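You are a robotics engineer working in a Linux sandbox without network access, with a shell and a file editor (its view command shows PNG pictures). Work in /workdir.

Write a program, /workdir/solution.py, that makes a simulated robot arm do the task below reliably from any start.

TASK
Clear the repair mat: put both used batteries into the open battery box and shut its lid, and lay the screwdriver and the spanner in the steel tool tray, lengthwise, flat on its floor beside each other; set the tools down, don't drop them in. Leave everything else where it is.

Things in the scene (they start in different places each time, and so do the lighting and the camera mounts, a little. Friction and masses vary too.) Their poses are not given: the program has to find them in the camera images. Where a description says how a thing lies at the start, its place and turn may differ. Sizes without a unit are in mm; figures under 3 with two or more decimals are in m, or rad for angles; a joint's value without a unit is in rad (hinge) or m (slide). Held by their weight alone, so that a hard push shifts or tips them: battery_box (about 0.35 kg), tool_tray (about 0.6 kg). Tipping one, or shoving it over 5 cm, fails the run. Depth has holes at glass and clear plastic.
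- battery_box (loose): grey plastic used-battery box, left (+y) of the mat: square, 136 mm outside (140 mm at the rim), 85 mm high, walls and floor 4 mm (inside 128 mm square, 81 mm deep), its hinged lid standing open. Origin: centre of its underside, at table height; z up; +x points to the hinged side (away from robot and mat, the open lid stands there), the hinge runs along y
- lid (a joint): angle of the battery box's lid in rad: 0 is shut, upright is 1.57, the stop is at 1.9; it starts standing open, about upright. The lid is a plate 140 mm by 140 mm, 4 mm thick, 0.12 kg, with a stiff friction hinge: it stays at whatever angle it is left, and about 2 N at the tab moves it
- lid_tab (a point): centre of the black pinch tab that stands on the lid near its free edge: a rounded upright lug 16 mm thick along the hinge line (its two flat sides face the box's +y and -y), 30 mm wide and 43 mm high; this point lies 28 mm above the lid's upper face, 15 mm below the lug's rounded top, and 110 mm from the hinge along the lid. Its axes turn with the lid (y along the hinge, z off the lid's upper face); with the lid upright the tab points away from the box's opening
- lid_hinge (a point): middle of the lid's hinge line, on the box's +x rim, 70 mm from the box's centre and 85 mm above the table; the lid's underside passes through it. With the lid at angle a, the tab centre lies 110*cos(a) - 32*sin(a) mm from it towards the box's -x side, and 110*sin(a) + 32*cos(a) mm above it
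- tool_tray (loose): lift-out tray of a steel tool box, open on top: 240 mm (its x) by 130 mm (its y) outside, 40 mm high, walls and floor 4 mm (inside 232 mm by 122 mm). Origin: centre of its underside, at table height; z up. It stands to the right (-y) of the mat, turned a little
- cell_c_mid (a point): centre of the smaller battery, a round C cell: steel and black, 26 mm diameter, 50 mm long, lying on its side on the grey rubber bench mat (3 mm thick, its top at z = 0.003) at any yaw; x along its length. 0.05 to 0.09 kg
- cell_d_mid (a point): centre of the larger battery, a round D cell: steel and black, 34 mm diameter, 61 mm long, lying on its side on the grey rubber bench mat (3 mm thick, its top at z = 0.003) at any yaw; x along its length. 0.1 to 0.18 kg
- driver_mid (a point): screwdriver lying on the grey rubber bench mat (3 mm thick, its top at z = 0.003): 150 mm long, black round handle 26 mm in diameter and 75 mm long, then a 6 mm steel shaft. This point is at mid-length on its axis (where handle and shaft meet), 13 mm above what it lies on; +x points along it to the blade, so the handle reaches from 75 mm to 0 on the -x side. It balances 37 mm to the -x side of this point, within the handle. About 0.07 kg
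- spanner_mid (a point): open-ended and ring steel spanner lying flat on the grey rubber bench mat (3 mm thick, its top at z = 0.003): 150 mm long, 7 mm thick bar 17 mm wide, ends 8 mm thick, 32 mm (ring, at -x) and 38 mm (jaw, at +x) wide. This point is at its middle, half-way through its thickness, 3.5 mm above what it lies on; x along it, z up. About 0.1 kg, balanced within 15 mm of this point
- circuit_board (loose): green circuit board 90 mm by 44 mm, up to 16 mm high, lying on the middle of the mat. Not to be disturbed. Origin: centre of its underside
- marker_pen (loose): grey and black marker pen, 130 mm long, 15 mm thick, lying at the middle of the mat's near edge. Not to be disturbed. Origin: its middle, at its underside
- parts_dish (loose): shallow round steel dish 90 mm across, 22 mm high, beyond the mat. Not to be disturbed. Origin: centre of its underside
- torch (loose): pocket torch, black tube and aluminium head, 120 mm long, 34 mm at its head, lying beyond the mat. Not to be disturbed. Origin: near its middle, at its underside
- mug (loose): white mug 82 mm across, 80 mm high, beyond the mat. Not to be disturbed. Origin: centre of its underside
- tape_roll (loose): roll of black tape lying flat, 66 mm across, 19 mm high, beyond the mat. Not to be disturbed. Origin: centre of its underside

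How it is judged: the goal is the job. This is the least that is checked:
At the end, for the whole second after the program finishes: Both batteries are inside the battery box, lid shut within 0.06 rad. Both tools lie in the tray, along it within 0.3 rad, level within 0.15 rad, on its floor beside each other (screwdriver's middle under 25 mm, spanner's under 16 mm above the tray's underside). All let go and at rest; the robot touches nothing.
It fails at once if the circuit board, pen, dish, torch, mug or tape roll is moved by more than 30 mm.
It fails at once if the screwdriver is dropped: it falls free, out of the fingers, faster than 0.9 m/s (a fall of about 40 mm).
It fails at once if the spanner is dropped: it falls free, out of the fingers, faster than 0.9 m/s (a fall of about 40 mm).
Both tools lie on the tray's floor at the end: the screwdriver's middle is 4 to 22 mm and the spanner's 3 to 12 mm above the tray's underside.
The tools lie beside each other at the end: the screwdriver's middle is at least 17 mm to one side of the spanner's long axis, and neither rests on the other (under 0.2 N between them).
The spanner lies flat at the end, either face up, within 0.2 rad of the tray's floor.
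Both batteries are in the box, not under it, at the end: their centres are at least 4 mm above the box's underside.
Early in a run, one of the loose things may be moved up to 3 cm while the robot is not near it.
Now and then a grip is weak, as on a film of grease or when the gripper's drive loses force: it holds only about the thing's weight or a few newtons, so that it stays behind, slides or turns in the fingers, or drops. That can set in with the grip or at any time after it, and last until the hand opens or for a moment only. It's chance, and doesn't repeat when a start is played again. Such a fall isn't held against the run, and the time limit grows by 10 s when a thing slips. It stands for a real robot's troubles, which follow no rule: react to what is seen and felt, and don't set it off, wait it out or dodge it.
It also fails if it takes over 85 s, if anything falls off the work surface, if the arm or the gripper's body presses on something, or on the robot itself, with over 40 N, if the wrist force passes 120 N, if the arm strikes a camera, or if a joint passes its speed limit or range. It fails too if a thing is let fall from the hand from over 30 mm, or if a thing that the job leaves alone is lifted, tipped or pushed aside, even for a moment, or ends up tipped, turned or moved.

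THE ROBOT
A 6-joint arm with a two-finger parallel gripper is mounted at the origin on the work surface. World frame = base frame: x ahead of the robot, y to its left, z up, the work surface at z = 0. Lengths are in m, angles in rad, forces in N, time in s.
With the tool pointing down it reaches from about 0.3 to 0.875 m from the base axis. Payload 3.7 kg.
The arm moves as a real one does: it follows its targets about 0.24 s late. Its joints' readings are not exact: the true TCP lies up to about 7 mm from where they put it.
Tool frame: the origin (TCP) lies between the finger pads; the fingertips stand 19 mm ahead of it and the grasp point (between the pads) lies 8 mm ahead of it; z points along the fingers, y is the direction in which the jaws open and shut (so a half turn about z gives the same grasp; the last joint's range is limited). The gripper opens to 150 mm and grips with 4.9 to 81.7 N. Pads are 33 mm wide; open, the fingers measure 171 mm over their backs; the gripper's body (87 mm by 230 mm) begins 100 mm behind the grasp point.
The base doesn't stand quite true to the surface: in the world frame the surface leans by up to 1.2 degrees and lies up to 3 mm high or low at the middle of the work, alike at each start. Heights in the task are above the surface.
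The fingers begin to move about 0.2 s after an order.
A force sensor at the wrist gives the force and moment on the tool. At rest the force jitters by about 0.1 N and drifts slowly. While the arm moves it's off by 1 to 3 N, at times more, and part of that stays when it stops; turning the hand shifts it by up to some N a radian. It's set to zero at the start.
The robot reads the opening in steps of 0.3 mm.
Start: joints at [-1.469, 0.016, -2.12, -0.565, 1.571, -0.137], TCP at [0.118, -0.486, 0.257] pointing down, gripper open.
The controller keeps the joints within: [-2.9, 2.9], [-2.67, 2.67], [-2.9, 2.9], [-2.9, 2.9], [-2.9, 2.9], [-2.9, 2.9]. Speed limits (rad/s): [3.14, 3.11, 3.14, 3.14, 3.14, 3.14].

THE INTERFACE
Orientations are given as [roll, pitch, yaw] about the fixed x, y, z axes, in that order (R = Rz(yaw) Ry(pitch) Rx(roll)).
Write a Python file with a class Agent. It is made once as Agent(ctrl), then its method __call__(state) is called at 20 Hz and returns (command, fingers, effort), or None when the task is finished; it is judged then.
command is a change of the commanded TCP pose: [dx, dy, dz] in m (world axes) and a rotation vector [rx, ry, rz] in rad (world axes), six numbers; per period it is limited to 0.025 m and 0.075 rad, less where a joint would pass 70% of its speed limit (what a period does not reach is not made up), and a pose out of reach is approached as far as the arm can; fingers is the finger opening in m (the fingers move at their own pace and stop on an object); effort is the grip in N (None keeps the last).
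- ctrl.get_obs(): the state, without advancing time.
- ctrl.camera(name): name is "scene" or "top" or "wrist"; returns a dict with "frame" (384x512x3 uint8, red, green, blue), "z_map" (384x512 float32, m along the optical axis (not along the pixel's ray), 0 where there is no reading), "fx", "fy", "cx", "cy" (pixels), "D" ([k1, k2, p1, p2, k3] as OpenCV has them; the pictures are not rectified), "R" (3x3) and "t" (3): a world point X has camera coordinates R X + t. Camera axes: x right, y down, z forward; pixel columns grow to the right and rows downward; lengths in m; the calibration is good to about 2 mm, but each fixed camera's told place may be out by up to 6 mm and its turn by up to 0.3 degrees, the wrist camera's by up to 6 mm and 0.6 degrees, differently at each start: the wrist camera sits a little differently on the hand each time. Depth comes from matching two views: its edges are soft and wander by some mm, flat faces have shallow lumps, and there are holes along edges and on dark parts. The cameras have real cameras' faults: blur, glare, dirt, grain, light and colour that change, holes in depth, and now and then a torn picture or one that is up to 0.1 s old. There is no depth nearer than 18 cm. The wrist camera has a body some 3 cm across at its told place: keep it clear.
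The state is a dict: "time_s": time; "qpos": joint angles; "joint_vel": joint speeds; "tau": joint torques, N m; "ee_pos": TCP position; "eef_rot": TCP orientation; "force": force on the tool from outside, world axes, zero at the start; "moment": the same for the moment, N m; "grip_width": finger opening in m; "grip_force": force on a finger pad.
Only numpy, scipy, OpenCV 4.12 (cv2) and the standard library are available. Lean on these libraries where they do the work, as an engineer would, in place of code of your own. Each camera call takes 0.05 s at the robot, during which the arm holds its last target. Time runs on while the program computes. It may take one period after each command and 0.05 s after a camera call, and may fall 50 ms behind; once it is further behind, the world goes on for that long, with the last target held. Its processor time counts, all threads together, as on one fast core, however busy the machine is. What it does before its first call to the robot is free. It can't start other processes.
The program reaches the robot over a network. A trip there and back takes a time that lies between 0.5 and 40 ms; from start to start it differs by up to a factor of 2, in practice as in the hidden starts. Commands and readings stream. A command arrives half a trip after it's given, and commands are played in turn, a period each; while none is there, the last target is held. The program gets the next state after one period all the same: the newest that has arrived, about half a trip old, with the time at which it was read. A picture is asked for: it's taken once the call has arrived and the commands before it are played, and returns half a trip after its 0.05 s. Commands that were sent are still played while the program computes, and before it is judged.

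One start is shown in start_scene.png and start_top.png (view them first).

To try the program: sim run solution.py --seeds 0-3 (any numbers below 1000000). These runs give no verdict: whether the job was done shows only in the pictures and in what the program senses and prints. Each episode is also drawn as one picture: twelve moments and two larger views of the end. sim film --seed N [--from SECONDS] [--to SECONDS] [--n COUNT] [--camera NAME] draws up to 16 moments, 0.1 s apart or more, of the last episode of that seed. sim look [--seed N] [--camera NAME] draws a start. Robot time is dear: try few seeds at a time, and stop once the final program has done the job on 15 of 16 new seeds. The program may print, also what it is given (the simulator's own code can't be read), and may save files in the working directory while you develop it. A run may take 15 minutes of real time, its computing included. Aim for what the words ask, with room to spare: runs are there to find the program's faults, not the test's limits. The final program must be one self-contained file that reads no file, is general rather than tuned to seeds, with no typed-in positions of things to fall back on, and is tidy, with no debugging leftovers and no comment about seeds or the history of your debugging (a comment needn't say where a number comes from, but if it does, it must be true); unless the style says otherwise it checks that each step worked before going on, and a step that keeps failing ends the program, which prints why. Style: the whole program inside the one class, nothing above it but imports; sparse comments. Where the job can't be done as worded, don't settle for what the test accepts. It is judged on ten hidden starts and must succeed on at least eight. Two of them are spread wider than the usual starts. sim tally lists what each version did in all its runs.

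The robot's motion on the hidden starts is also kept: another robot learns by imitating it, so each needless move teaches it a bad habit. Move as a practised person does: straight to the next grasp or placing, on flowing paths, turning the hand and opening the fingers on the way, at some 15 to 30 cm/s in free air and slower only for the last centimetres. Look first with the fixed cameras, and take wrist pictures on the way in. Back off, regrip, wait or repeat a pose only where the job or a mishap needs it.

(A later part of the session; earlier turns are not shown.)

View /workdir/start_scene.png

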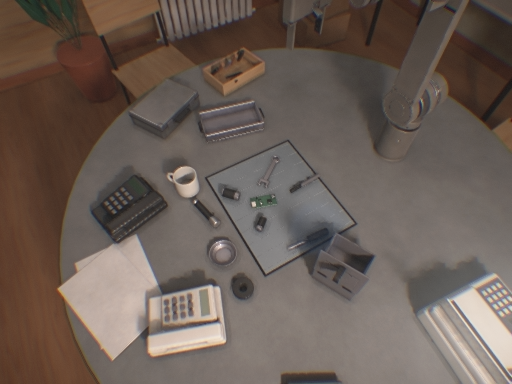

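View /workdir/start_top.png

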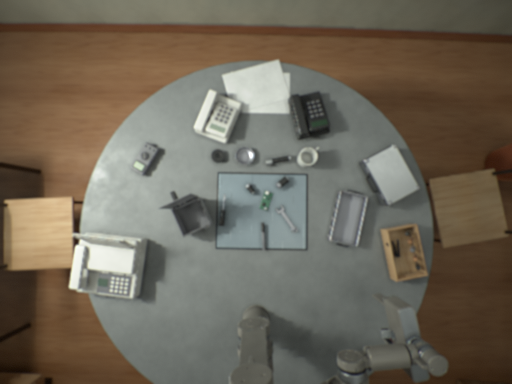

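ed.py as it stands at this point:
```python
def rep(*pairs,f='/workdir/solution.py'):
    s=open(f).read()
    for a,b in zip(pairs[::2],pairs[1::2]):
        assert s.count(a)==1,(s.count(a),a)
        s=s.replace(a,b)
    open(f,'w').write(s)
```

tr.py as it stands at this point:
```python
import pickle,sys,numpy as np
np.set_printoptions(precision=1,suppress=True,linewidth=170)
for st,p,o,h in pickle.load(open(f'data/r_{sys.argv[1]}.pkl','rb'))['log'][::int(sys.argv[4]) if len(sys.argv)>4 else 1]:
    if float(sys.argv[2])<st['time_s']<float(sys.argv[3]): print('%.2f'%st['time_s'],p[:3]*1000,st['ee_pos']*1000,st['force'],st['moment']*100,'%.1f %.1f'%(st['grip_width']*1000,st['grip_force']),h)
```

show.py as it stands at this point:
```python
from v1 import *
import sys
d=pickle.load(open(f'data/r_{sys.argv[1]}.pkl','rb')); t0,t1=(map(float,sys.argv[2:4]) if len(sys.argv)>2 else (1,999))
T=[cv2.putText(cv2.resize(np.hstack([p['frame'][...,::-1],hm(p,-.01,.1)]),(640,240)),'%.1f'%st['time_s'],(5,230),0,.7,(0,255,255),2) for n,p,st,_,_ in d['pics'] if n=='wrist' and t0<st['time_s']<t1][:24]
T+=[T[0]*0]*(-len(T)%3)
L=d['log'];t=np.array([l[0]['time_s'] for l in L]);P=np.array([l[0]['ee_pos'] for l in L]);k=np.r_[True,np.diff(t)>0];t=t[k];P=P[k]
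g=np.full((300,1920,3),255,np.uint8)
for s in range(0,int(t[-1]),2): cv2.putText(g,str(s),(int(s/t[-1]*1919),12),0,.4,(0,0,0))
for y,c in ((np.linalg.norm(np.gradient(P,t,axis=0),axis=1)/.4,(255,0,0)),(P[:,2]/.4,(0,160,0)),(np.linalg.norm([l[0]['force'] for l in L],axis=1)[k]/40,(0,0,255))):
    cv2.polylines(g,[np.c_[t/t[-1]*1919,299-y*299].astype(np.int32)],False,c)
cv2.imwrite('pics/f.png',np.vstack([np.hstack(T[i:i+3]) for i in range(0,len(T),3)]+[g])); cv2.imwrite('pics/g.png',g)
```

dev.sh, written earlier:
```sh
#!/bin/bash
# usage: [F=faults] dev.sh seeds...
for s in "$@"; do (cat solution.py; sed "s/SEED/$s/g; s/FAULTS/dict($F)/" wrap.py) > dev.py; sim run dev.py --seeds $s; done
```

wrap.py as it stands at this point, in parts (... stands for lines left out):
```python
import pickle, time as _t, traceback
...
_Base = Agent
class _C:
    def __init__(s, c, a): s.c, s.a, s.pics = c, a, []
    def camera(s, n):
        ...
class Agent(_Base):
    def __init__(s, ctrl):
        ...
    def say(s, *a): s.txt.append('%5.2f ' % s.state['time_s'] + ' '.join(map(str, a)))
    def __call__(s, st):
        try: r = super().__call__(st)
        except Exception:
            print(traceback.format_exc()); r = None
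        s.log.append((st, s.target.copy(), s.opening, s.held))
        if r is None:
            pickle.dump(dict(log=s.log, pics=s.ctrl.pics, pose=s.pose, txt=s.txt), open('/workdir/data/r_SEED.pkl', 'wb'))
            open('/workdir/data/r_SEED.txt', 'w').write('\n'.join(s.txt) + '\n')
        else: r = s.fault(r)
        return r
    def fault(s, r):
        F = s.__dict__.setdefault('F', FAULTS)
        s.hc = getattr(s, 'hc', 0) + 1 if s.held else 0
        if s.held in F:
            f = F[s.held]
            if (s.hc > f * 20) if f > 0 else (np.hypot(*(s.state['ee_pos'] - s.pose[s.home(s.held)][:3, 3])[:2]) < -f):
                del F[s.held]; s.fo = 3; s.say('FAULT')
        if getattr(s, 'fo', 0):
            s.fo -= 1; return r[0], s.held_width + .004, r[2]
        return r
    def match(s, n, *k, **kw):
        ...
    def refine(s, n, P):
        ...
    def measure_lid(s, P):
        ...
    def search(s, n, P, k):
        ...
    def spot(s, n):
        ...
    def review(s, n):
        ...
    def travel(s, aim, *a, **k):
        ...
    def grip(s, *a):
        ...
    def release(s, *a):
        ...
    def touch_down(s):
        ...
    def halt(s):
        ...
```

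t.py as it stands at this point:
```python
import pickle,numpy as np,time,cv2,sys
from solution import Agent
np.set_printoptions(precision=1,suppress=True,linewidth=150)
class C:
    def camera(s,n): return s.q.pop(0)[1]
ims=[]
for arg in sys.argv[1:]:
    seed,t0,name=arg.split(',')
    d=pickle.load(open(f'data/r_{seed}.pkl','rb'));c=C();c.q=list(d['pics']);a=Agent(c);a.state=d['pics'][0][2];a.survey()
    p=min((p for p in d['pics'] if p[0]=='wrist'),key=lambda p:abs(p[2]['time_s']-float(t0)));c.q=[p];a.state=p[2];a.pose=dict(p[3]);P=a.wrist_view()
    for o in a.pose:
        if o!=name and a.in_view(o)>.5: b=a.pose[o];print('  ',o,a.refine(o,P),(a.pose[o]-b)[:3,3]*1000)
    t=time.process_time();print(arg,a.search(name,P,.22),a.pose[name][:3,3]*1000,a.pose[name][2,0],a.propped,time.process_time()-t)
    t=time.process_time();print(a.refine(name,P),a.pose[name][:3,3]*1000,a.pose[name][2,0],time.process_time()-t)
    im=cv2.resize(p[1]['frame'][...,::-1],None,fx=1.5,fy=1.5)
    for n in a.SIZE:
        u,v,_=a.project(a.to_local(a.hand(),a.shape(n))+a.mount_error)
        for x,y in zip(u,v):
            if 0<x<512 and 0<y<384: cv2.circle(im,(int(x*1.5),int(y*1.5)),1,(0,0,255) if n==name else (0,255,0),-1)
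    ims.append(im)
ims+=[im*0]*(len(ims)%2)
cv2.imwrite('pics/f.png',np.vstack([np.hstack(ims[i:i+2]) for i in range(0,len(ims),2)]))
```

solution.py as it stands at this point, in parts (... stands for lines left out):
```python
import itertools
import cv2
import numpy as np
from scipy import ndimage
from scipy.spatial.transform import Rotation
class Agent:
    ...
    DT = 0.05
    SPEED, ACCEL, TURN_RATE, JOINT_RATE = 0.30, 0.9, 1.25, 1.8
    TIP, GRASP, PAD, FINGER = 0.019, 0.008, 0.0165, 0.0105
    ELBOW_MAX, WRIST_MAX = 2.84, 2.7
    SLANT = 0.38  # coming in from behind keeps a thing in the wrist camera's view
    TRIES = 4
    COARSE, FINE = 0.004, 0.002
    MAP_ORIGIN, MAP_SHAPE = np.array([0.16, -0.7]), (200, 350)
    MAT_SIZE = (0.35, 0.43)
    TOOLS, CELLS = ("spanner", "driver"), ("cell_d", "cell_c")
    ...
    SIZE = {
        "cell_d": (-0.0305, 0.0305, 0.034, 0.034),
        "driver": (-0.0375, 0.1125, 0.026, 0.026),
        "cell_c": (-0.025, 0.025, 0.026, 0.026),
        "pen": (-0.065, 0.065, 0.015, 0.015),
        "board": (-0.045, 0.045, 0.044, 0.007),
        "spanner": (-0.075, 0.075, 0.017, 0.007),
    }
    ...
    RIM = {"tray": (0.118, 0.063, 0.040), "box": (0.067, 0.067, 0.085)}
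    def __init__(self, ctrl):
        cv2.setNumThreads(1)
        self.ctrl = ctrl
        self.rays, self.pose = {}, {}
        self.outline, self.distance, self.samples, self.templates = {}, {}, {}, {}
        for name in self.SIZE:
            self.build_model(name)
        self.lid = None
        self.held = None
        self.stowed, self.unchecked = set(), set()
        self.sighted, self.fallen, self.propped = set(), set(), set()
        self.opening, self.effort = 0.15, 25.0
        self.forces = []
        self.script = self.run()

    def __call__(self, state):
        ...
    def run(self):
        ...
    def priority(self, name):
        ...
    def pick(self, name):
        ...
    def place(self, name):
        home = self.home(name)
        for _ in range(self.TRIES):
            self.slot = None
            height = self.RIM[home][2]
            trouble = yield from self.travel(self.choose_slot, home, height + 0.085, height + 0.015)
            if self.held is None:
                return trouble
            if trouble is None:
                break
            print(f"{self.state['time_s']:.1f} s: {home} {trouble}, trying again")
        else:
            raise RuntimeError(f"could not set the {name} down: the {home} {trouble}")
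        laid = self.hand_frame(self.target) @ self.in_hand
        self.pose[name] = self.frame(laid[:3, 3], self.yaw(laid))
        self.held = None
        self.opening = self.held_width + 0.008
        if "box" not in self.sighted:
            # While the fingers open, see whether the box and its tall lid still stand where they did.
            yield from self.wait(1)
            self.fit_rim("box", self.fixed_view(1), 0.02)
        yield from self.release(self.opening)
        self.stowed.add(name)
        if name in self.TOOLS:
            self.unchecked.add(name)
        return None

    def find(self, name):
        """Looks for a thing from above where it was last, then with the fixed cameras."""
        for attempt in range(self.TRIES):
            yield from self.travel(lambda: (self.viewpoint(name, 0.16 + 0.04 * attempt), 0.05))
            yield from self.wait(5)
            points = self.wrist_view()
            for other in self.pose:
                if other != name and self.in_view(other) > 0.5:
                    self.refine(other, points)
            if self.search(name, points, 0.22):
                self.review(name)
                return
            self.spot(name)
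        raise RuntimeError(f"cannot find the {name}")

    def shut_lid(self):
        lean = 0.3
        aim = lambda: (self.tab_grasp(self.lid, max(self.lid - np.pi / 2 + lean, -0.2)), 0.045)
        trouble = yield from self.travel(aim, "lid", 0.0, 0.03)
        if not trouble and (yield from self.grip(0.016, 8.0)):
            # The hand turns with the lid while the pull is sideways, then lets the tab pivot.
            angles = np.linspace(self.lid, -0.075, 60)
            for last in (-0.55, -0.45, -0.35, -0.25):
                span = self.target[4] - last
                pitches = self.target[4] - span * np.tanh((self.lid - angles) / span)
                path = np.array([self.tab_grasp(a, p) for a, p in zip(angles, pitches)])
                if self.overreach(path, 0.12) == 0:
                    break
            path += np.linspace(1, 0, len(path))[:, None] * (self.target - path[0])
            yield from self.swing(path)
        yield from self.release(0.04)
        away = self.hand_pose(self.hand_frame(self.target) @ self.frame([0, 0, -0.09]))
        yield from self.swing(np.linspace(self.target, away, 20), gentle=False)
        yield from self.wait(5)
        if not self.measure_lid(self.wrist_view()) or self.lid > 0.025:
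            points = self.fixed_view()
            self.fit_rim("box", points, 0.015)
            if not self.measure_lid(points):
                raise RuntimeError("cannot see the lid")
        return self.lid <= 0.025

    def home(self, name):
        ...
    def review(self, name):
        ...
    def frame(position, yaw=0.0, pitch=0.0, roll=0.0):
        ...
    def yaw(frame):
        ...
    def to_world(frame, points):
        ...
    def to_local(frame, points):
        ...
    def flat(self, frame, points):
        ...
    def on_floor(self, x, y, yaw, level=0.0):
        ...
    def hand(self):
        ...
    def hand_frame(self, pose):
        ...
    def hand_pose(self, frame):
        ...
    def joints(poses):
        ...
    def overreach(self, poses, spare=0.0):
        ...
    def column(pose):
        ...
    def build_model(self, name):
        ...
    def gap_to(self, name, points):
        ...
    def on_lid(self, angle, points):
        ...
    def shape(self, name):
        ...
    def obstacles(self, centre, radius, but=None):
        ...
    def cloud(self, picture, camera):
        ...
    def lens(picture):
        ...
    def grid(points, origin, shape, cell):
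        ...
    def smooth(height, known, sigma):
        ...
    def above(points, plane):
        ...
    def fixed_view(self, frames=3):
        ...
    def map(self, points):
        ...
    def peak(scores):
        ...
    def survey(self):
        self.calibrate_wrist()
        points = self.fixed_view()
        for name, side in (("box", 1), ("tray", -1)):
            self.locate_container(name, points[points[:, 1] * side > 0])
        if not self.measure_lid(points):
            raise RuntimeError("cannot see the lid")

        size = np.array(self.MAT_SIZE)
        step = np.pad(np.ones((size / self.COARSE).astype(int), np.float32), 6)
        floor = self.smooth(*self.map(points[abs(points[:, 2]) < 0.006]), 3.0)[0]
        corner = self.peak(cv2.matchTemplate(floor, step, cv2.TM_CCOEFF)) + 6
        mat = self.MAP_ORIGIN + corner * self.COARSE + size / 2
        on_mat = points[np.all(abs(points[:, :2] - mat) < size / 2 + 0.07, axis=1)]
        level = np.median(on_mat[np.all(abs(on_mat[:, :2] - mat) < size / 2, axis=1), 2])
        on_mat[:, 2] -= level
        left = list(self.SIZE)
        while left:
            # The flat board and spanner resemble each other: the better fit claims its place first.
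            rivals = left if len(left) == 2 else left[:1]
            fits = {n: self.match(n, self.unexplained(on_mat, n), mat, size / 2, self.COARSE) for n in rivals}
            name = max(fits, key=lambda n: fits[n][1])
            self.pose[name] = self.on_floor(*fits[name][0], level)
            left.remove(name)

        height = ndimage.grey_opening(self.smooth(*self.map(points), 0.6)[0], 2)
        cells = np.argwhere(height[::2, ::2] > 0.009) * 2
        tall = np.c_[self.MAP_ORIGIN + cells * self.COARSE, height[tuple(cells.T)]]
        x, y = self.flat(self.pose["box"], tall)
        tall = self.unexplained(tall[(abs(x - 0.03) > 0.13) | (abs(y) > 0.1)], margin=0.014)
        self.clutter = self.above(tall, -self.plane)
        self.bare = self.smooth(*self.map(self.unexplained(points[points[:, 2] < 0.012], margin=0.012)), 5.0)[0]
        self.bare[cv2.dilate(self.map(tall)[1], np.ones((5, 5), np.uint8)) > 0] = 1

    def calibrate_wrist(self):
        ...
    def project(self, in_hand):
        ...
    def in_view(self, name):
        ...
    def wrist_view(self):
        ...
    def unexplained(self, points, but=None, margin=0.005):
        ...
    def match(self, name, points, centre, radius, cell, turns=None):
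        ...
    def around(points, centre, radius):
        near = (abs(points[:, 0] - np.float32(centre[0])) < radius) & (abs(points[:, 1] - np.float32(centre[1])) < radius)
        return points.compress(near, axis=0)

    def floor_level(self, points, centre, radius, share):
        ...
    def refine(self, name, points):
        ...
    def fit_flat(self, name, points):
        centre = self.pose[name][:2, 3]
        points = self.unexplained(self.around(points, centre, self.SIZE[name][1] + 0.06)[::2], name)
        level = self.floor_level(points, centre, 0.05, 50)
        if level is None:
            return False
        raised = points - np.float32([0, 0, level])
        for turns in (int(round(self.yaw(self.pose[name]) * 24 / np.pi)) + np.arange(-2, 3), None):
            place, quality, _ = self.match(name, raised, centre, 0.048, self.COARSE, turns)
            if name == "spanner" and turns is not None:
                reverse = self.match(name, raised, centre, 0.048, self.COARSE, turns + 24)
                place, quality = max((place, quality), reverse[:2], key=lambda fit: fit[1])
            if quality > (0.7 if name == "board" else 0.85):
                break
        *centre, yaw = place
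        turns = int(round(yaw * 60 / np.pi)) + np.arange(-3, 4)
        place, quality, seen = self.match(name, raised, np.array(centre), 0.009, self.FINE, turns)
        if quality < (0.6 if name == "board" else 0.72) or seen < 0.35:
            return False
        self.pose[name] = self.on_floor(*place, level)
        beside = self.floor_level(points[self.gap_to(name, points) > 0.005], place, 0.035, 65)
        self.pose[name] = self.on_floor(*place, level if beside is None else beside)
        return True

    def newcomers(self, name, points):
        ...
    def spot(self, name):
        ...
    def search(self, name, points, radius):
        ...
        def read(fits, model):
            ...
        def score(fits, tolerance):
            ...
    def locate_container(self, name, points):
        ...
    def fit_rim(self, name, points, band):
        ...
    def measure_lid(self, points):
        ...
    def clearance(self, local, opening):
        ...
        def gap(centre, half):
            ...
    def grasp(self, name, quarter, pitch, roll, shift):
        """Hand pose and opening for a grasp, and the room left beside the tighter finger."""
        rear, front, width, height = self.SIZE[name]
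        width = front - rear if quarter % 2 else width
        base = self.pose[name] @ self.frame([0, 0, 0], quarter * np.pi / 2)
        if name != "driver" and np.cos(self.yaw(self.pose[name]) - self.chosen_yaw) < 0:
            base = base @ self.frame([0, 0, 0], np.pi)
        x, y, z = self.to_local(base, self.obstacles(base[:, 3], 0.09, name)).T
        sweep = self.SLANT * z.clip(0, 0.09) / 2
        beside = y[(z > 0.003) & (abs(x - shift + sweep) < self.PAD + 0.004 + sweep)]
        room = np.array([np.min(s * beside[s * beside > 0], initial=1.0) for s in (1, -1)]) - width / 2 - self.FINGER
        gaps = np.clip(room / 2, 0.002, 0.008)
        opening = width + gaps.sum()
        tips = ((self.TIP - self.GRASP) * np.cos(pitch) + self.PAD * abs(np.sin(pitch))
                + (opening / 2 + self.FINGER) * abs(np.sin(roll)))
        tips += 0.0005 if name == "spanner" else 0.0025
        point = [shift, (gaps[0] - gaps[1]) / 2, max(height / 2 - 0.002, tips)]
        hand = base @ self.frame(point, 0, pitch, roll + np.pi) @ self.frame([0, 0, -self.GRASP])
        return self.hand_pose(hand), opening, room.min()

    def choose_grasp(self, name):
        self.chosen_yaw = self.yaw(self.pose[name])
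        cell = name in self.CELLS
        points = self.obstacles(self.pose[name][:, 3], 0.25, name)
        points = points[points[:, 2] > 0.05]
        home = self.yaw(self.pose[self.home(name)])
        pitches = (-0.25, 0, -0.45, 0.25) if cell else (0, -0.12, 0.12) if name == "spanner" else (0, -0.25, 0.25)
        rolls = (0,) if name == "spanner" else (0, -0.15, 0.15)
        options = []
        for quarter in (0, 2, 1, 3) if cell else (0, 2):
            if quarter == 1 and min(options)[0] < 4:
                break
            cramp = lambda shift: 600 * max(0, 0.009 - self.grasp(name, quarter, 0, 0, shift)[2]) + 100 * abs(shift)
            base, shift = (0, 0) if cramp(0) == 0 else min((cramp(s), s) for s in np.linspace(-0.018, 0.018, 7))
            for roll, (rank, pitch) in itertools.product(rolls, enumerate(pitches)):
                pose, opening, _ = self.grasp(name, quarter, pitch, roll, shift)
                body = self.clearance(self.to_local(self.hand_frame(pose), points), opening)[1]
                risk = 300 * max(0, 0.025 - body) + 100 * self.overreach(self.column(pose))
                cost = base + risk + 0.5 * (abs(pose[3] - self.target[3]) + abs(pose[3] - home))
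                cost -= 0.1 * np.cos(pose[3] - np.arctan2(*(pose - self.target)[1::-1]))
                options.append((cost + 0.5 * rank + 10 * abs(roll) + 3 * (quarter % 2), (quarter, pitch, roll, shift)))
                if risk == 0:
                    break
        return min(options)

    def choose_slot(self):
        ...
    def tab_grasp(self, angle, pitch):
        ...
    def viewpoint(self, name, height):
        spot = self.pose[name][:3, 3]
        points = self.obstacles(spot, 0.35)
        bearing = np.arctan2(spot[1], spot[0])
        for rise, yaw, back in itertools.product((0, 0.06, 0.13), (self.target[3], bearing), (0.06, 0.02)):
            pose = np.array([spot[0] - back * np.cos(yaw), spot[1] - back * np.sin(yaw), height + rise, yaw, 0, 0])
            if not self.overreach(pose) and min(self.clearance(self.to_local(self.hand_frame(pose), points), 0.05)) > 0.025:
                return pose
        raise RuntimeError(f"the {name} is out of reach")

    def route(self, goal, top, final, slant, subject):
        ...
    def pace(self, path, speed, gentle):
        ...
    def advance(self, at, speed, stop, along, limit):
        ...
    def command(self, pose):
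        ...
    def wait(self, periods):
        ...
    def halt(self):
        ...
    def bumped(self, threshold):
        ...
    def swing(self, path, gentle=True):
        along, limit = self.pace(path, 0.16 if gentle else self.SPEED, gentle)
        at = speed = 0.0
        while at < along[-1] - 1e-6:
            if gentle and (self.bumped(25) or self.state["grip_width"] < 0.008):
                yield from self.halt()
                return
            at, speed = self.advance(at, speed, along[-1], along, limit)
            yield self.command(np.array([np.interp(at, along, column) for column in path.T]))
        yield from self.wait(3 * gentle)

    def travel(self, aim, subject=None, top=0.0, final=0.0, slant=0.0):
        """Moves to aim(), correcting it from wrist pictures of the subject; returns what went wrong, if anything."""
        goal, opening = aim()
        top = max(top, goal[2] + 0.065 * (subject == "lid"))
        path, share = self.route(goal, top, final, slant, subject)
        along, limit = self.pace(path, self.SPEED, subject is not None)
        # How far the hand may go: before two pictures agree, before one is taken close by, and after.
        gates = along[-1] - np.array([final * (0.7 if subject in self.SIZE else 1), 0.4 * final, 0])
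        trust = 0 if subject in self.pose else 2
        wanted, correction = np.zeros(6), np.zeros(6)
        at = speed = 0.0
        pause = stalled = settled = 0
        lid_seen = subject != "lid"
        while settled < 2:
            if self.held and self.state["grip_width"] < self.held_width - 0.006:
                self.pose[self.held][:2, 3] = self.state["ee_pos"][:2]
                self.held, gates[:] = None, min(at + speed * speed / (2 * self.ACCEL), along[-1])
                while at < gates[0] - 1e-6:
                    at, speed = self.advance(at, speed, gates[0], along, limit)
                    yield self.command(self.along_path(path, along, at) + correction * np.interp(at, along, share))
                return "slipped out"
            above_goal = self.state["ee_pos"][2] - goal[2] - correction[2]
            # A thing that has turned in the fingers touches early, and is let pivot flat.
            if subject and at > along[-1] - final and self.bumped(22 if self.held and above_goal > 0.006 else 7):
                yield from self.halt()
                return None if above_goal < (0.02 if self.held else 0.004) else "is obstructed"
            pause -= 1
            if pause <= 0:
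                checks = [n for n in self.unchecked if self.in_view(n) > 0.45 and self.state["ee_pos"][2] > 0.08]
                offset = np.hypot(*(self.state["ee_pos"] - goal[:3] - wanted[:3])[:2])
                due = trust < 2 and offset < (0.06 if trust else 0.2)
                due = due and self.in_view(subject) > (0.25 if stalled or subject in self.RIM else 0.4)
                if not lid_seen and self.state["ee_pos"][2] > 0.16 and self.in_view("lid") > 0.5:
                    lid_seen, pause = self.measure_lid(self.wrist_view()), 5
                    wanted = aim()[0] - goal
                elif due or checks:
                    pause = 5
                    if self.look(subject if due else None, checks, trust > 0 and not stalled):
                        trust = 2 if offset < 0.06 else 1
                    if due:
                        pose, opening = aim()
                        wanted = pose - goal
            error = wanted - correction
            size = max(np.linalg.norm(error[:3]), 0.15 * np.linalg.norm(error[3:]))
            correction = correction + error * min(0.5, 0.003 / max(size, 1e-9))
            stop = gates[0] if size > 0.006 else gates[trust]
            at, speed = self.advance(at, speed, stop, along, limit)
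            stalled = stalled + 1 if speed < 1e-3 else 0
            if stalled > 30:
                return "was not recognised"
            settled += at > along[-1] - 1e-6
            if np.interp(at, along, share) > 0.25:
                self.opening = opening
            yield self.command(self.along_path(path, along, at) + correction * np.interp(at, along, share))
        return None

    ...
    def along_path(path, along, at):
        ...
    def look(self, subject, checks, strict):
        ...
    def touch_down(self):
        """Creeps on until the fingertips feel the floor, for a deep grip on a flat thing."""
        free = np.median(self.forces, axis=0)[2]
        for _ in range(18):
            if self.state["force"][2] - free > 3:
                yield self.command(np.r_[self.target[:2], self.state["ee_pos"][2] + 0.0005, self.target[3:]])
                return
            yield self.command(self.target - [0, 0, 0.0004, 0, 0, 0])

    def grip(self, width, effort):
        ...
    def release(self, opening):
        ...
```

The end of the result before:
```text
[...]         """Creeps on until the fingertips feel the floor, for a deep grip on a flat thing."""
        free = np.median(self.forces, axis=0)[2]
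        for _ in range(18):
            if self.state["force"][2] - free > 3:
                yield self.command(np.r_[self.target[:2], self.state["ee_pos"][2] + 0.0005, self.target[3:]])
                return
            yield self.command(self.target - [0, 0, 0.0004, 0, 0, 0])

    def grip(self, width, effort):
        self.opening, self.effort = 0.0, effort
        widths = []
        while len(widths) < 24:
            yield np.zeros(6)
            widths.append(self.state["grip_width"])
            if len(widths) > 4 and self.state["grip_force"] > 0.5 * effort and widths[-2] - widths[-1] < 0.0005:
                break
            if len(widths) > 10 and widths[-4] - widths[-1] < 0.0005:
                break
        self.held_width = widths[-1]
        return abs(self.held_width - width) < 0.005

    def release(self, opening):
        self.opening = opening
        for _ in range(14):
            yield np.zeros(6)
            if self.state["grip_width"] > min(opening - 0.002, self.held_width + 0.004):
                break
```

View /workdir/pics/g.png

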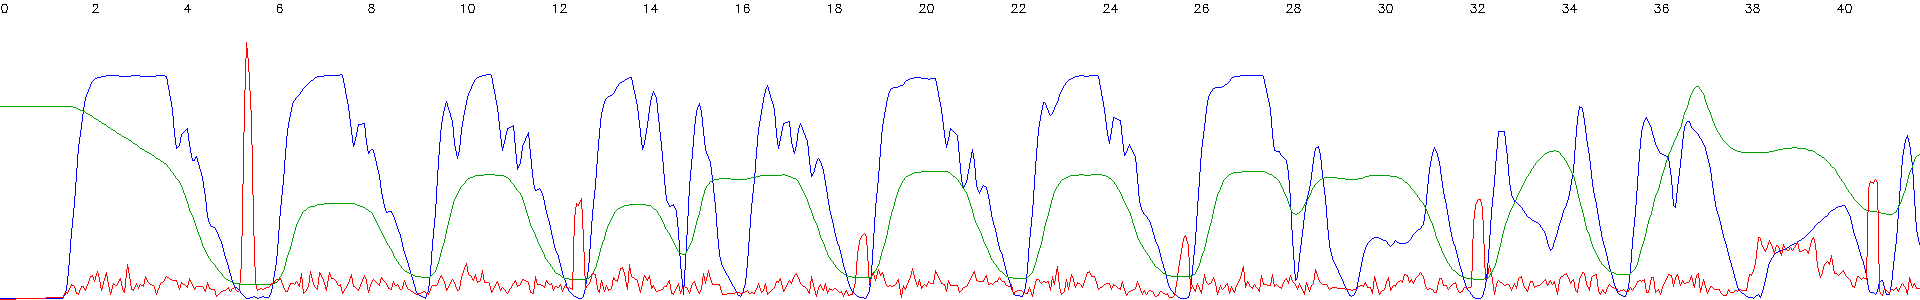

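```bash
cd /workdir; python3 - <<'E'
from ed import rep
rep('''            if self.held is None:
                return trouble
''','''            if self.held is None:
                if home == "box" and np.all(abs(self.to_local(self.pose[home], self.slipped_at)) < self.RIM[home]):
                    print(f"{self.state['time_s']:.1f} s: {name} slipped out inside the box")
                    self.stowed.add(name)
                    return None
                return trouble
''',
'''                self.pose[self.held][:2, 3] = self.state["ee_pos"][:2]
                self.held, gates[:] = None, min(at + speed * speed / (2 * self.ACCEL), along[-1])
                while at < gates[0] - 1e-6:
                    at, speed = self.advance(at, speed, gates[0], along, limit)
''','''                self.slipped_at = self.state["ee_pos"]
                self.pose[self.held] = self.on_floor(*self.slipped_at[:2], self.yaw(self.hand() @ self.in_hand))
                self.held, stop = None, min(at + speed * speed / (2 * self.ACCEL), along[-1])
                while at < stop - 1e-6:
                    at, speed = self.advance(at, speed, stop, along, limit)
''',
'''                if other != name and self.in_view(other) > 0.5:
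                    self.refine(other, points)
''','''                if other != name and self.in_view(other) > 0.5 and self.refine(other, points) and other in self.stowed:
                    self.review(other)
''',
'(-0.55, -0.45, -0.35, -0.25):\n                span = self.target[4] - last','(-0.55, -0.45, -0.35, -0.25, -0.1):\n                span = max(self.target[4] - last, 0.05)',
'''        away = self.hand_pose(self.hand_frame(self.target) @ self.frame([0, 0, -0.09]))
''','''        away = self.target + np.r_[self.pose["box"][:3, :3] @ [-0.025, 0, 0.08], 0, 0, 0]
''',
'''        if not self.measure_lid(self.wrist_view()) or self.lid > 0.025:
            points = self.fixed_view()
            self.fit_rim("box", points, 0.015)
            if not self.measure_lid(points):
''','''        if not self.measure_lid(self.wrist_view()):
            yield from self.travel(lambda: (self.viewpoint("box", 0.27), 0.045))
            yield from self.wait(5)
            if not (self.measure_lid(self.wrist_view()) or self.measure_lid(self.fixed_view())):
''',
'''        for rise, yaw, back in itertools.product((0, 0.06, 0.13), (self.target[3], bearing), (0.06, 0.02)):
''','''        yaws = self.target[3], bearing, bearing - 1.5, bearing + 1.5
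        for yaw, rise, back in itertools.product(yaws, (0, 0.06, 0.13), (0.06, 0.02)):
''',
'''        x, y = self.flat(self.pose["box"], tall)
''','''        tall = tall[np.any(abs(tall[:, :2] - mat) > size / 2 - 0.01, axis=1)]
        x, y = self.flat(self.pose["box"], tall)
''',
'fits = {n: self.match(n, self.unexplained(on_mat, n), mat, size / 2, self.COARSE) for n in rivals}','fits = {n: self.match(n, self.unexplained(on_mat), mat, size / 2 + 0.02, self.COARSE) for n in rivals}',
'yield self.command(np.array([np.interp(at, along, column) for column in path.T]))','yield self.command(self.along_path(path, along, at))')
rep('pics=s.ctrl.pics,','pics=s.ctrl.pics[:9] + [p for p in s.ctrl.pics[9:] if p[0] == "wrist"][-36:],',
'''        if getattr(s, 'fo', 0):''','''        if 'lid' in F and s.effort == 8 and s.opening == 0 and s.target[4] < 0:
            del F['lid']; s.fo = 60; s.say('FAULT')
        if s.opening > 0: s.fo = 0
        if getattr(s, 'fo', 0):''',f='wrap.py')
E
F="lid=1" ./dev.sh 21; tail -12 data/r_21.txt; ./dev.sh 2 20 14 6; grep -E "touch|HALT|False|search|spot|review" data/r_{21,2,20,14,6}.txt
```

```text
seed 21: ran (38.26 s, 0.78 s of it while the program computed)
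  peaks (forces smoothed over 0.04 s; joint_speed as a share of its limit): {'wrist_N': 25.89, 'joint_speed': 0.56}
  printed:
    Done: tools in the tray, batteries in the box, lid shut.
seed 21 drawn, picture: /workdir/pics/film_17_21.png
1 run
28.64    see box True view 0.45 [ 0.8 -0.9  0.1] yaw 0.319  hand [ 14.9 -56.5 165. ]
28.64    lid True 1.6439903146739643
28.64    see cell_d True view 0.41 [-3.6 -2.7  0.3] yaw -2.994 (0.98, 0.52) hand [ 19.7 -85.8 161.1]
29.48  end None [ 526.3  279.4   23.1  323.2 -237.4  -18.7] open 0.0
29.77  release err [ 0.3 -0.2  2.2 -0.1 -1.4  0. ] [-0.3 -0.1 -0.2] [array([ -0. , -28. ,  30.2])]
29.77 travel ('lid', 0.0, 0.03) [625.8 344.9 190.8 311.4 385.6 -19.6]
30.68    lid True 1.646041016512025
32.31  end None [626.  345.  190.7 311.4 387.7 -19.6] open 45.0
32.81  grip True 16.1 err [ 0.3  0.   1.2  0.1 -1.9  0.2] [-1.5 -0.8  2.7]
33.71 FAULT
36.06  release err [ 0.4  0.1  1.2 -0.1 -0.4  0.2] [-0.5 -0.4  0.1] [array([-45.9,  -0. , 115.7])]
36.86    lid True 0.011636968366499259
seed 2: ran (44.82 s, 0.89 s of it while the program computed)
  peaks (forces smoothed over 0.04 s; joint_speed as a share of its limit): {'wrist_N': 35.11, 'joint_speed': 0.56}
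  printed:
    20.2 s: cell_d slipped out, looking for it again
    24.1 s: cell_d slipped out, looking for it again
    Done: tools in the tray, batteries in the box, lid shut.
seed 2 drawn, picture: /workdir/pics/film_18_2.png
1 run
seed 20: ran (39.81 s, 0.87 s of it while the program computed)
  peaks (forces smoothed over 0.04 s; joint_speed as a share of its limit): {'wrist_N': 31.05, 'joint_speed': 0.55}
  printed:
    Done: tools in the tray, batteries in the box, lid shut.
seed 20 drawn, picture: /workdir/pics/film_19_20.png
1 run
seed 14: ran (43.46 s, 0.99 s of it while the program computed)
  peaks (forces smoothed over 0.04 s; joint_speed as a share of its limit): {'wrist_N': 37.0, 'joint_speed': 0.33}
  printed:
    Done: tools in the tray, batteries in the box, lid shut.
seed 14 drawn, picture: /workdir/pics/film_20_14.png
1 run
seed 6: ran (37.61 s, 0.65 s of it while the program computed)
  peaks (forces smoothed over 0.04 s; joint_speed as a share of its limit): {'wrist_N': 40.49, 'joint_speed': 0.57}
  printed:
    Done: tools in the tray, batteries in the box, lid shut.
seed 6 drawn, picture: /workdir/pics/film_21_6.png
1 run
data/r_21.txt: 5.84  touch -0.1 (expect -1) [-12.6  -0.7  19. ]
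data/r_21.txt:10.47    review spanner True [  0.6 -28.4   4.3] 3.14
data/r_21.txt:17.06    review driver True [40.5 24.3  4.3] 3.11
data/r_21.txt:21.35    lid False 1.6151988510557918
data/r_2.txt: 5.42  touch -0.7 (expect -1) [-18.3  -3.   27.8]
data/r_2.txt:10.24    review spanner True [  2.  -28.    4.3] -0.01
data/r_2.txt:16.97    review driver True [40.2 19.8  4.3] 3.13
data/r_2.txt:21.10    search cell_d True [ 479.2 -128.3    4.8] pitch 0.01 set()
data/r_2.txt:21.10    review cell_d False [-169.8 -444.2   -2.6] 2.87
data/r_2.txt:25.01    search cell_d True [ 479.5 -127.4    4.7] pitch 0.01 set()
data/r_2.txt:25.01    review cell_d False [-169.3 -443.5   -2.7] 2.86
data/r_20.txt: 8.37    review driver True [39.3 24.5  4.3] 3.12
data/r_20.txt:10.44  touch -0.3 (expect -1) [-16.1   3.   24.7]
data/r_20.txt:12.42    see driver False view 0.67 [0. 0. 0.] yaw -2.817 (0.87, 0.05) hand [ -8.8 -14.4 110.2]
data/r_20.txt:18.12    lid False 1.4618094665368928
data/r_20.txt:29.32    review spanner True [  0.6 -28.8   3.5] 3.14
data/r_20.txt:30.40    review driver True [40.8 26.2  4.2] -3.14
data/r_20.txt:30.40    search spanner True [ 419.3 -421.    10. ] pitch 0.01 set()
data/r_20.txt:30.40    review spanner True [  0.2 -27.7   4.3] -3.14
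data/r_14.txt: 5.34  touch -0.9 (expect -1) [-18.5   6.6  27. ]
data/r_14.txt: 9.31    review spanner True [  1.2 -27.7   4.7] -0.01
data/r_14.txt:21.14    lid False 1.5803241568786623
data/r_14.txt:27.55    lid False 1.5985198481857013
data/r_14.txt:32.04    review driver True [-33.9  25.8   3.4] -0.04
data/r_14.txt:33.08    review spanner True [ -0.  -28.7   5.1] -0.01
data/r_14.txt:33.08    search driver True [ 524.7 -393.9    9.7] pitch -0.01 set()
data/r_14.txt:33.08    review driver True [-37.7  24.4   5.1] -0.01
data/r_6.txt: 5.78  touch -0.7 (expect -1) [-22.4  -1.   28.6]
data/r_6.txt:10.50    review spanner True [  2.1 -27.6   4.6] -0.01
data/r_6.txt:16.90    review driver True [50.8 21.   4.5] 3.12
data/r_6.txt:28.46    lid False 1.355727247921463
```

```bash
cd /workdir; tail -qn1 data/r_{2,20,14,6}.txt; python3 tr.py 2 19.4 20.0 | cut -c1-5,28-52,85-; python3 tr.py 2 23.3 23.9| cut -c1-5,28-52,85-; grep -E "driver" data/r_6.txt; cat > t2.py <<'E'
exec(open('t.py').read().split('ims=[]')[0])
for seed in (20,14,6,2):
    d=pickle.load(open(f'data/r_{seed}.pkl','rb'));c=C();c.q=list(d['pics']);a=Agent(c);a.state=d['pics'][0][2];a.survey();a.pose=d['pose'];L=d['log']
    for i in range(1,len(L)):
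        n=L[i-1][3]
        if n in a.TOOLS and not L[i][3]:
            o=[]
            for l in L[i+6:i+24]: a.state=l[0];o.append('%d:%.2f'%(l[0]['ee_pos'][2]*1000,a.in_view(n)))
            print(seed,n,*o)
E
python3 t2.py; python3 show.py 6 14 18
```

View /workdir/pics/f.png

```text
43.42    lid True -0.006222795329157066
38.36    lid True -0.01670822619711483
42.05    lid True -0.0039120187866133055
36.20    lid True -0.017703317009407513
19.45] [ 478.2 -129.1   31.3] 2.5] 33.7 25.0 cell_d
19.50] [ 478.2 -129.1   31.3] 4.1] 33.7 25.0 cell_d
19.55] [ 478.2 -129.1   31.2] 5. ] 33.7 25.0 cell_d
19.60] [ 478.4 -129.1   31.2] ] 33.7 9.0 cell_d
19.65] [ 478.3 -129.    31.2] 4.2] 34.0 7.3 cell_d
19.70] [ 478.  -128.8   31.9] ] 34.0 7.1 cell_d
19.75] [ 478.  -128.8   34.4] ] 34.0 7.1 cell_d
19.80] [ 478.  -128.7   39. ] ] 33.7 7.1 cell_d
19.85] [ 478.2 -128.7   45.5] ] 32.2 6.8 cell_d
19.90] [ 478.9 -128.5   54.5] ] 20.9 2.4 None
19.95 479.2 -127.7   64.6] [ 0.4 0.0 None
23.31] [ 477.  -128.3   31.1] ] 33.7 25.0 None
23.36] [ 477.1 -128.3   31.1] 1.5] 33.7 25.0 cell_d
23.41] [ 477.1 -128.3   31.1] 3.2] 33.7 25.0 cell_d
23.46] [ 477.1 -128.2   31.1] ] 33.7 25.0 cell_d
23.51] [ 477.3 -128.3   31.1] ] 34.0 7.3 cell_d
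23.56] [ 477.1 -128.2   31. ] ] 34.0 6.1 cell_d
23.61] [ 476.9 -128.1   31.8] ] 34.0 6.0 cell_d
23.66] [ 476.9 -128.    34.3] ] 34.0 6.0 cell_d
23.71] [ 476.9 -128.    38.8] ] 33.7 5.9 cell_d
23.76] [ 477.  -127.9   45.3] 2.5 5.7 cell_d
23.81] [ 477.6 -127.7   54.2] ] 21.8 2.7 None
23.86 478.  -127.    64.3] [ 0.7 0.0 None
 0.00 survey driver [ 626.9 -108.2 4545.8] (0.94, 1.0)
 9.90 travel ('driver', 0.165, 0.07, 0.38) [ 627.  -107.7   32.6 1404.3   22.6    0.7]
11.59    see driver True view 0.45 [-3.  -2.6 -7.5] yaw -1.730 (0.97, 0.46) hand [ -55.3 -148.9  161.8]
11.93    see driver True view 1.00 [-0.2  0.6 -0.3] yaw -1.720 (0.98, 0.98) hand [-20.8 -77.3 145.7]
12.28    see driver True view 0.76 [ 1.  -0.3  0. ] yaw -1.720 (0.98, 0.93) hand [ -4.1 -28.7  92.5]
16.90    see driver True view 0.51 [-2.6 -1.   0.5] yaw 3.013 (0.97, 0.64) hand [-4.7  4.5 93.4]
16.90    review driver True [50.8 21.   4.5] 3.12
20 driver 32:0.29 32:0.29 33:0.31 35:0.31 40:0.31 46:0.35 55:0.35 65:0.39 77:0.43 90:0.47 104:0.49 116:0.49 145:0.45 151:0.41 156:0.35 159:0.31 161:0.22 162:0.00
20 spanner 30:0.31 30:0.31 31:0.31 33:0.31 37:0.33 44:0.33 53:0.35 63:0.36 75:0.37 88:0.39 101:0.40 114:0.40 126:0.39 136:0.38 144:0.35 151:0.31 155:0.26 159:0.21
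14 spanner 29:0.49 29:0.49 29:0.49 31:0.51 35:0.51 41:0.53 50:0.53 60:0.55 72:0.57 85:0.59 123:0.63 133:0.63 140:0.64 145:0.65 149:0.65 153:0.64 157:0.63 159:0.62
14 driver 32:0.24 32:0.24 33:0.24 35:0.24 39:0.29 45:0.29 53:0.33 64:0.33 76:0.37 89:0.41 102:0.43 116:0.43 128:0.43 138:0.43 156:0.24 160:0.14 162:0.02 163:0.00
6 spanner 30:0.51 30:0.51 30:0.51 32:0.51 36:0.53 43:0.53 51:0.55 61:0.57 73:0.57 86:0.59 121:0.60 131:0.59 138:0.58 144:0.56 148:0.54 153:0.51 156:0.47 159:0.39
6 driver 32:0.14 32:0.14 33:0.16 35:0.31 39:0.31 45:0.35 53:0.35 64:0.39 76:0.43 89:0.47 102:0.51 136:0.67 144:0.71 149:0.80 153:0.84 156:0.88 159:1.00 161:1.00
2 spanner 31:0.49 31:0.49 32:0.49 34:0.51 39:0.51 45:0.53 54:0.53 65:0.55 77:0.57 89:0.57 122:0.61 132:0.62 139:0.63 145:0.64 150:0.65 154:0.66 158:0.68 160:0.72
2 driver 34:0.27 34:0.27 35:0.27 37:0.27 41:0.31 48:0.31 57:0.35 67:0.37 79:0.39 93:0.43 106:0.47 118:0.51 143:0.63 149:0.67 154:0.69 157:0.69 160:0.71 162:0.73
```

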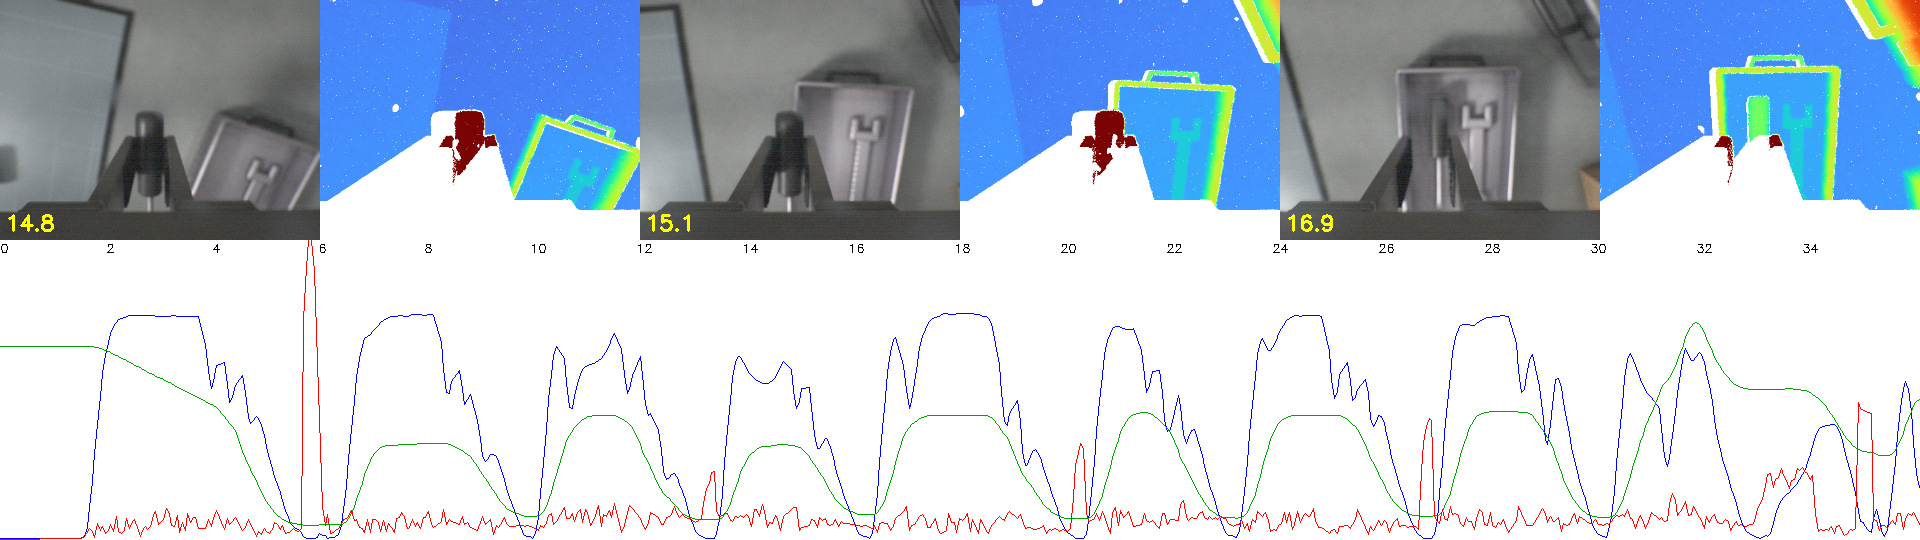

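```bash
cd /workdir; python3 - <<'E'
from ed import rep
rep('self.in_view(n) > 0.45 and self.state["ee_pos"][2] > 0.08','self.in_view(n) > 0.3 and self.state["ee_pos"][2] > 0.085',
'else 0.72) or seen < 0.35','else 0.72) or seen < 0.28',
'self.lid <= 0.025','self.lid <= 0.02',
'tips += 0.0005 if','tips += 0.0008 if','- free > 3:','- free > 2.5:','[0, 0, 0.0004, 0, 0, 0]','[0, 0, 0.0003, 0, 0, 0]','for _ in range(18):','for _ in range(22):',
'''        self.lid = None
        self.held = None
''','''        self.lid = self.held = None
''',
'''        near = (abs(points[:, 0] - np.float32(centre[0])) < radius) & (abs(points[:, 1] - np.float32(centre[1])) < radius)
        return points.compress(near, axis=0)
''','''        x, y = np.float32(centre[:2])
        return points.compress((abs(points[:, 0] - x) < radius) & (abs(points[:, 1] - y) < radius), axis=0)
''',
'correcting it from wrist pictures of the subject; returns what went wrong, if anything.','corrected from wrist pictures of the subject; returns what went wrong, if anything.',
'''    def choose_grasp(self, name):
''','''    def choose_grasp(self, name):
        """Cost and style (quarter turns, pitch, roll, shift along the thing) of the roomiest easy grasp."""
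''')
E
awk 'length>120{print FILENAME":"NR}' solution.py; wc -l solution.py; grep -n "#" solution.py
cat > ends.py <<'E'
import sys,glob,cv2,numpy as np,os
T=[]
for s in sys.argv[1:]:
    a=cv2.imread(max(glob.glob(f'pics/film_*_{s}.png'),key=os.path.getmtime))
    T.append(cv2.putText(np.hstack([cv2.resize(a[40:190,60:260],(480,360),interpolation=cv2.INTER_CUBIC),cv2.resize(a[675:,:600],(480,360)),cv2.resize(a[835:1000,740:1100],(785,360),interpolation=cv2.INTER_CUBIC)]),s,(5,25),0,.9,(0,255,255),2))
cv2.imwrite('pics/f.png',np.vstack(T))
E
sim run solution.py --seeds 100-103; python3 ends.py 100 101 102 103; sim tally | tail -2
```

View /workdir/pics/f.png

```text
solution.py:820
1040 solution.py
20:    SLANT = 0.38  # coming in from behind keeps a thing in the wrist camera's view
26:    # rear end, front end, width at the grasp, height
35:    # half length and half width to the middle of the rim, height
63:    # ---- the job
134:            # While the fingers open, see whether the box and its tall lid still stand where they did.
163:            # The hand turns with the lid while the pull is sideways, then lets the tab pivot.
200:    # ---- geometry
264:    # ---- models of the things
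328:    # ---- seeing
420:            # The flat board and spanner resemble each other: the better fit claims its place first.
496:        # Slopes between nearby cells ignore the steps from table to mat to tray floor.
714:    # ---- choosing grasps, places and routes
788:            # Leaning back keeps the wrist camera away from the open lid.
871:    # ---- moving
933:        # How far the hand may go: before two pictures agree, before one is taken close by, and after.
950:            # A thing that has turned in the fingers touches early, and is let pivot flat.
seed 100: ran (40.45 s, 0.72 s of it while the program computed)
  peaks (forces smoothed over 0.04 s; joint_speed as a share of its limit): {'wrist_N': 31.68, 'joint_speed': 0.57}
  printed:
    26.8 s: cell_c slipped out, looking for it again
    Done: tools in the tray, batteries in the box, lid shut.
seed 101: ran (36.17 s, 0.7 s of it while the program computed)
  peaks (forces smoothed over 0.04 s; joint_speed as a share of its limit): {'wrist_N': 29.6, 'joint_speed': 0.57}
  printed:
    Done: tools in the tray, batteries in the box, lid shut.
seed 102: ran (36.76 s, 0.82 s of it while the program computed)
  peaks (forces smoothed over 0.04 s; joint_speed as a share of its limit): {'wrist_N': 26.62, 'joint_speed': 0.57}
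  printed:
    Done: tools in the tray, batteries in the box, lid shut.
seed 103: ran (38.86 s, 0.63 s of it while the program computed)
  peaks (forces smoothed over 0.04 s; joint_speed as a share of its limit): {'wrist_N': 27.55, 'joint_speed': 0.55}
  printed:
    Done: tools in the tray, batteries in the box, lid shut.
seed 100 drawn, picture: /workdir/pics/film_25_100.png
seed 101 drawn, picture: /workdir/pics/film_25_101.png
seed 102 drawn, picture: /workdir/pics/film_25_102.png
seed 103 drawn, picture: /workdir/pics/film_25_103.png
4 run
version 18, dev.py: 1 runs, on seeds 6; peak wrist force 40 N, highest fall 1 mm, largest shift of a thing to be left alone 0 mm
version 19, solution.py as it stands: 4 runs, on seeds 100-103; peak wrist force 32 N, highest fall 5 mm, largest shift of a thing to be left alone 0 mm
```

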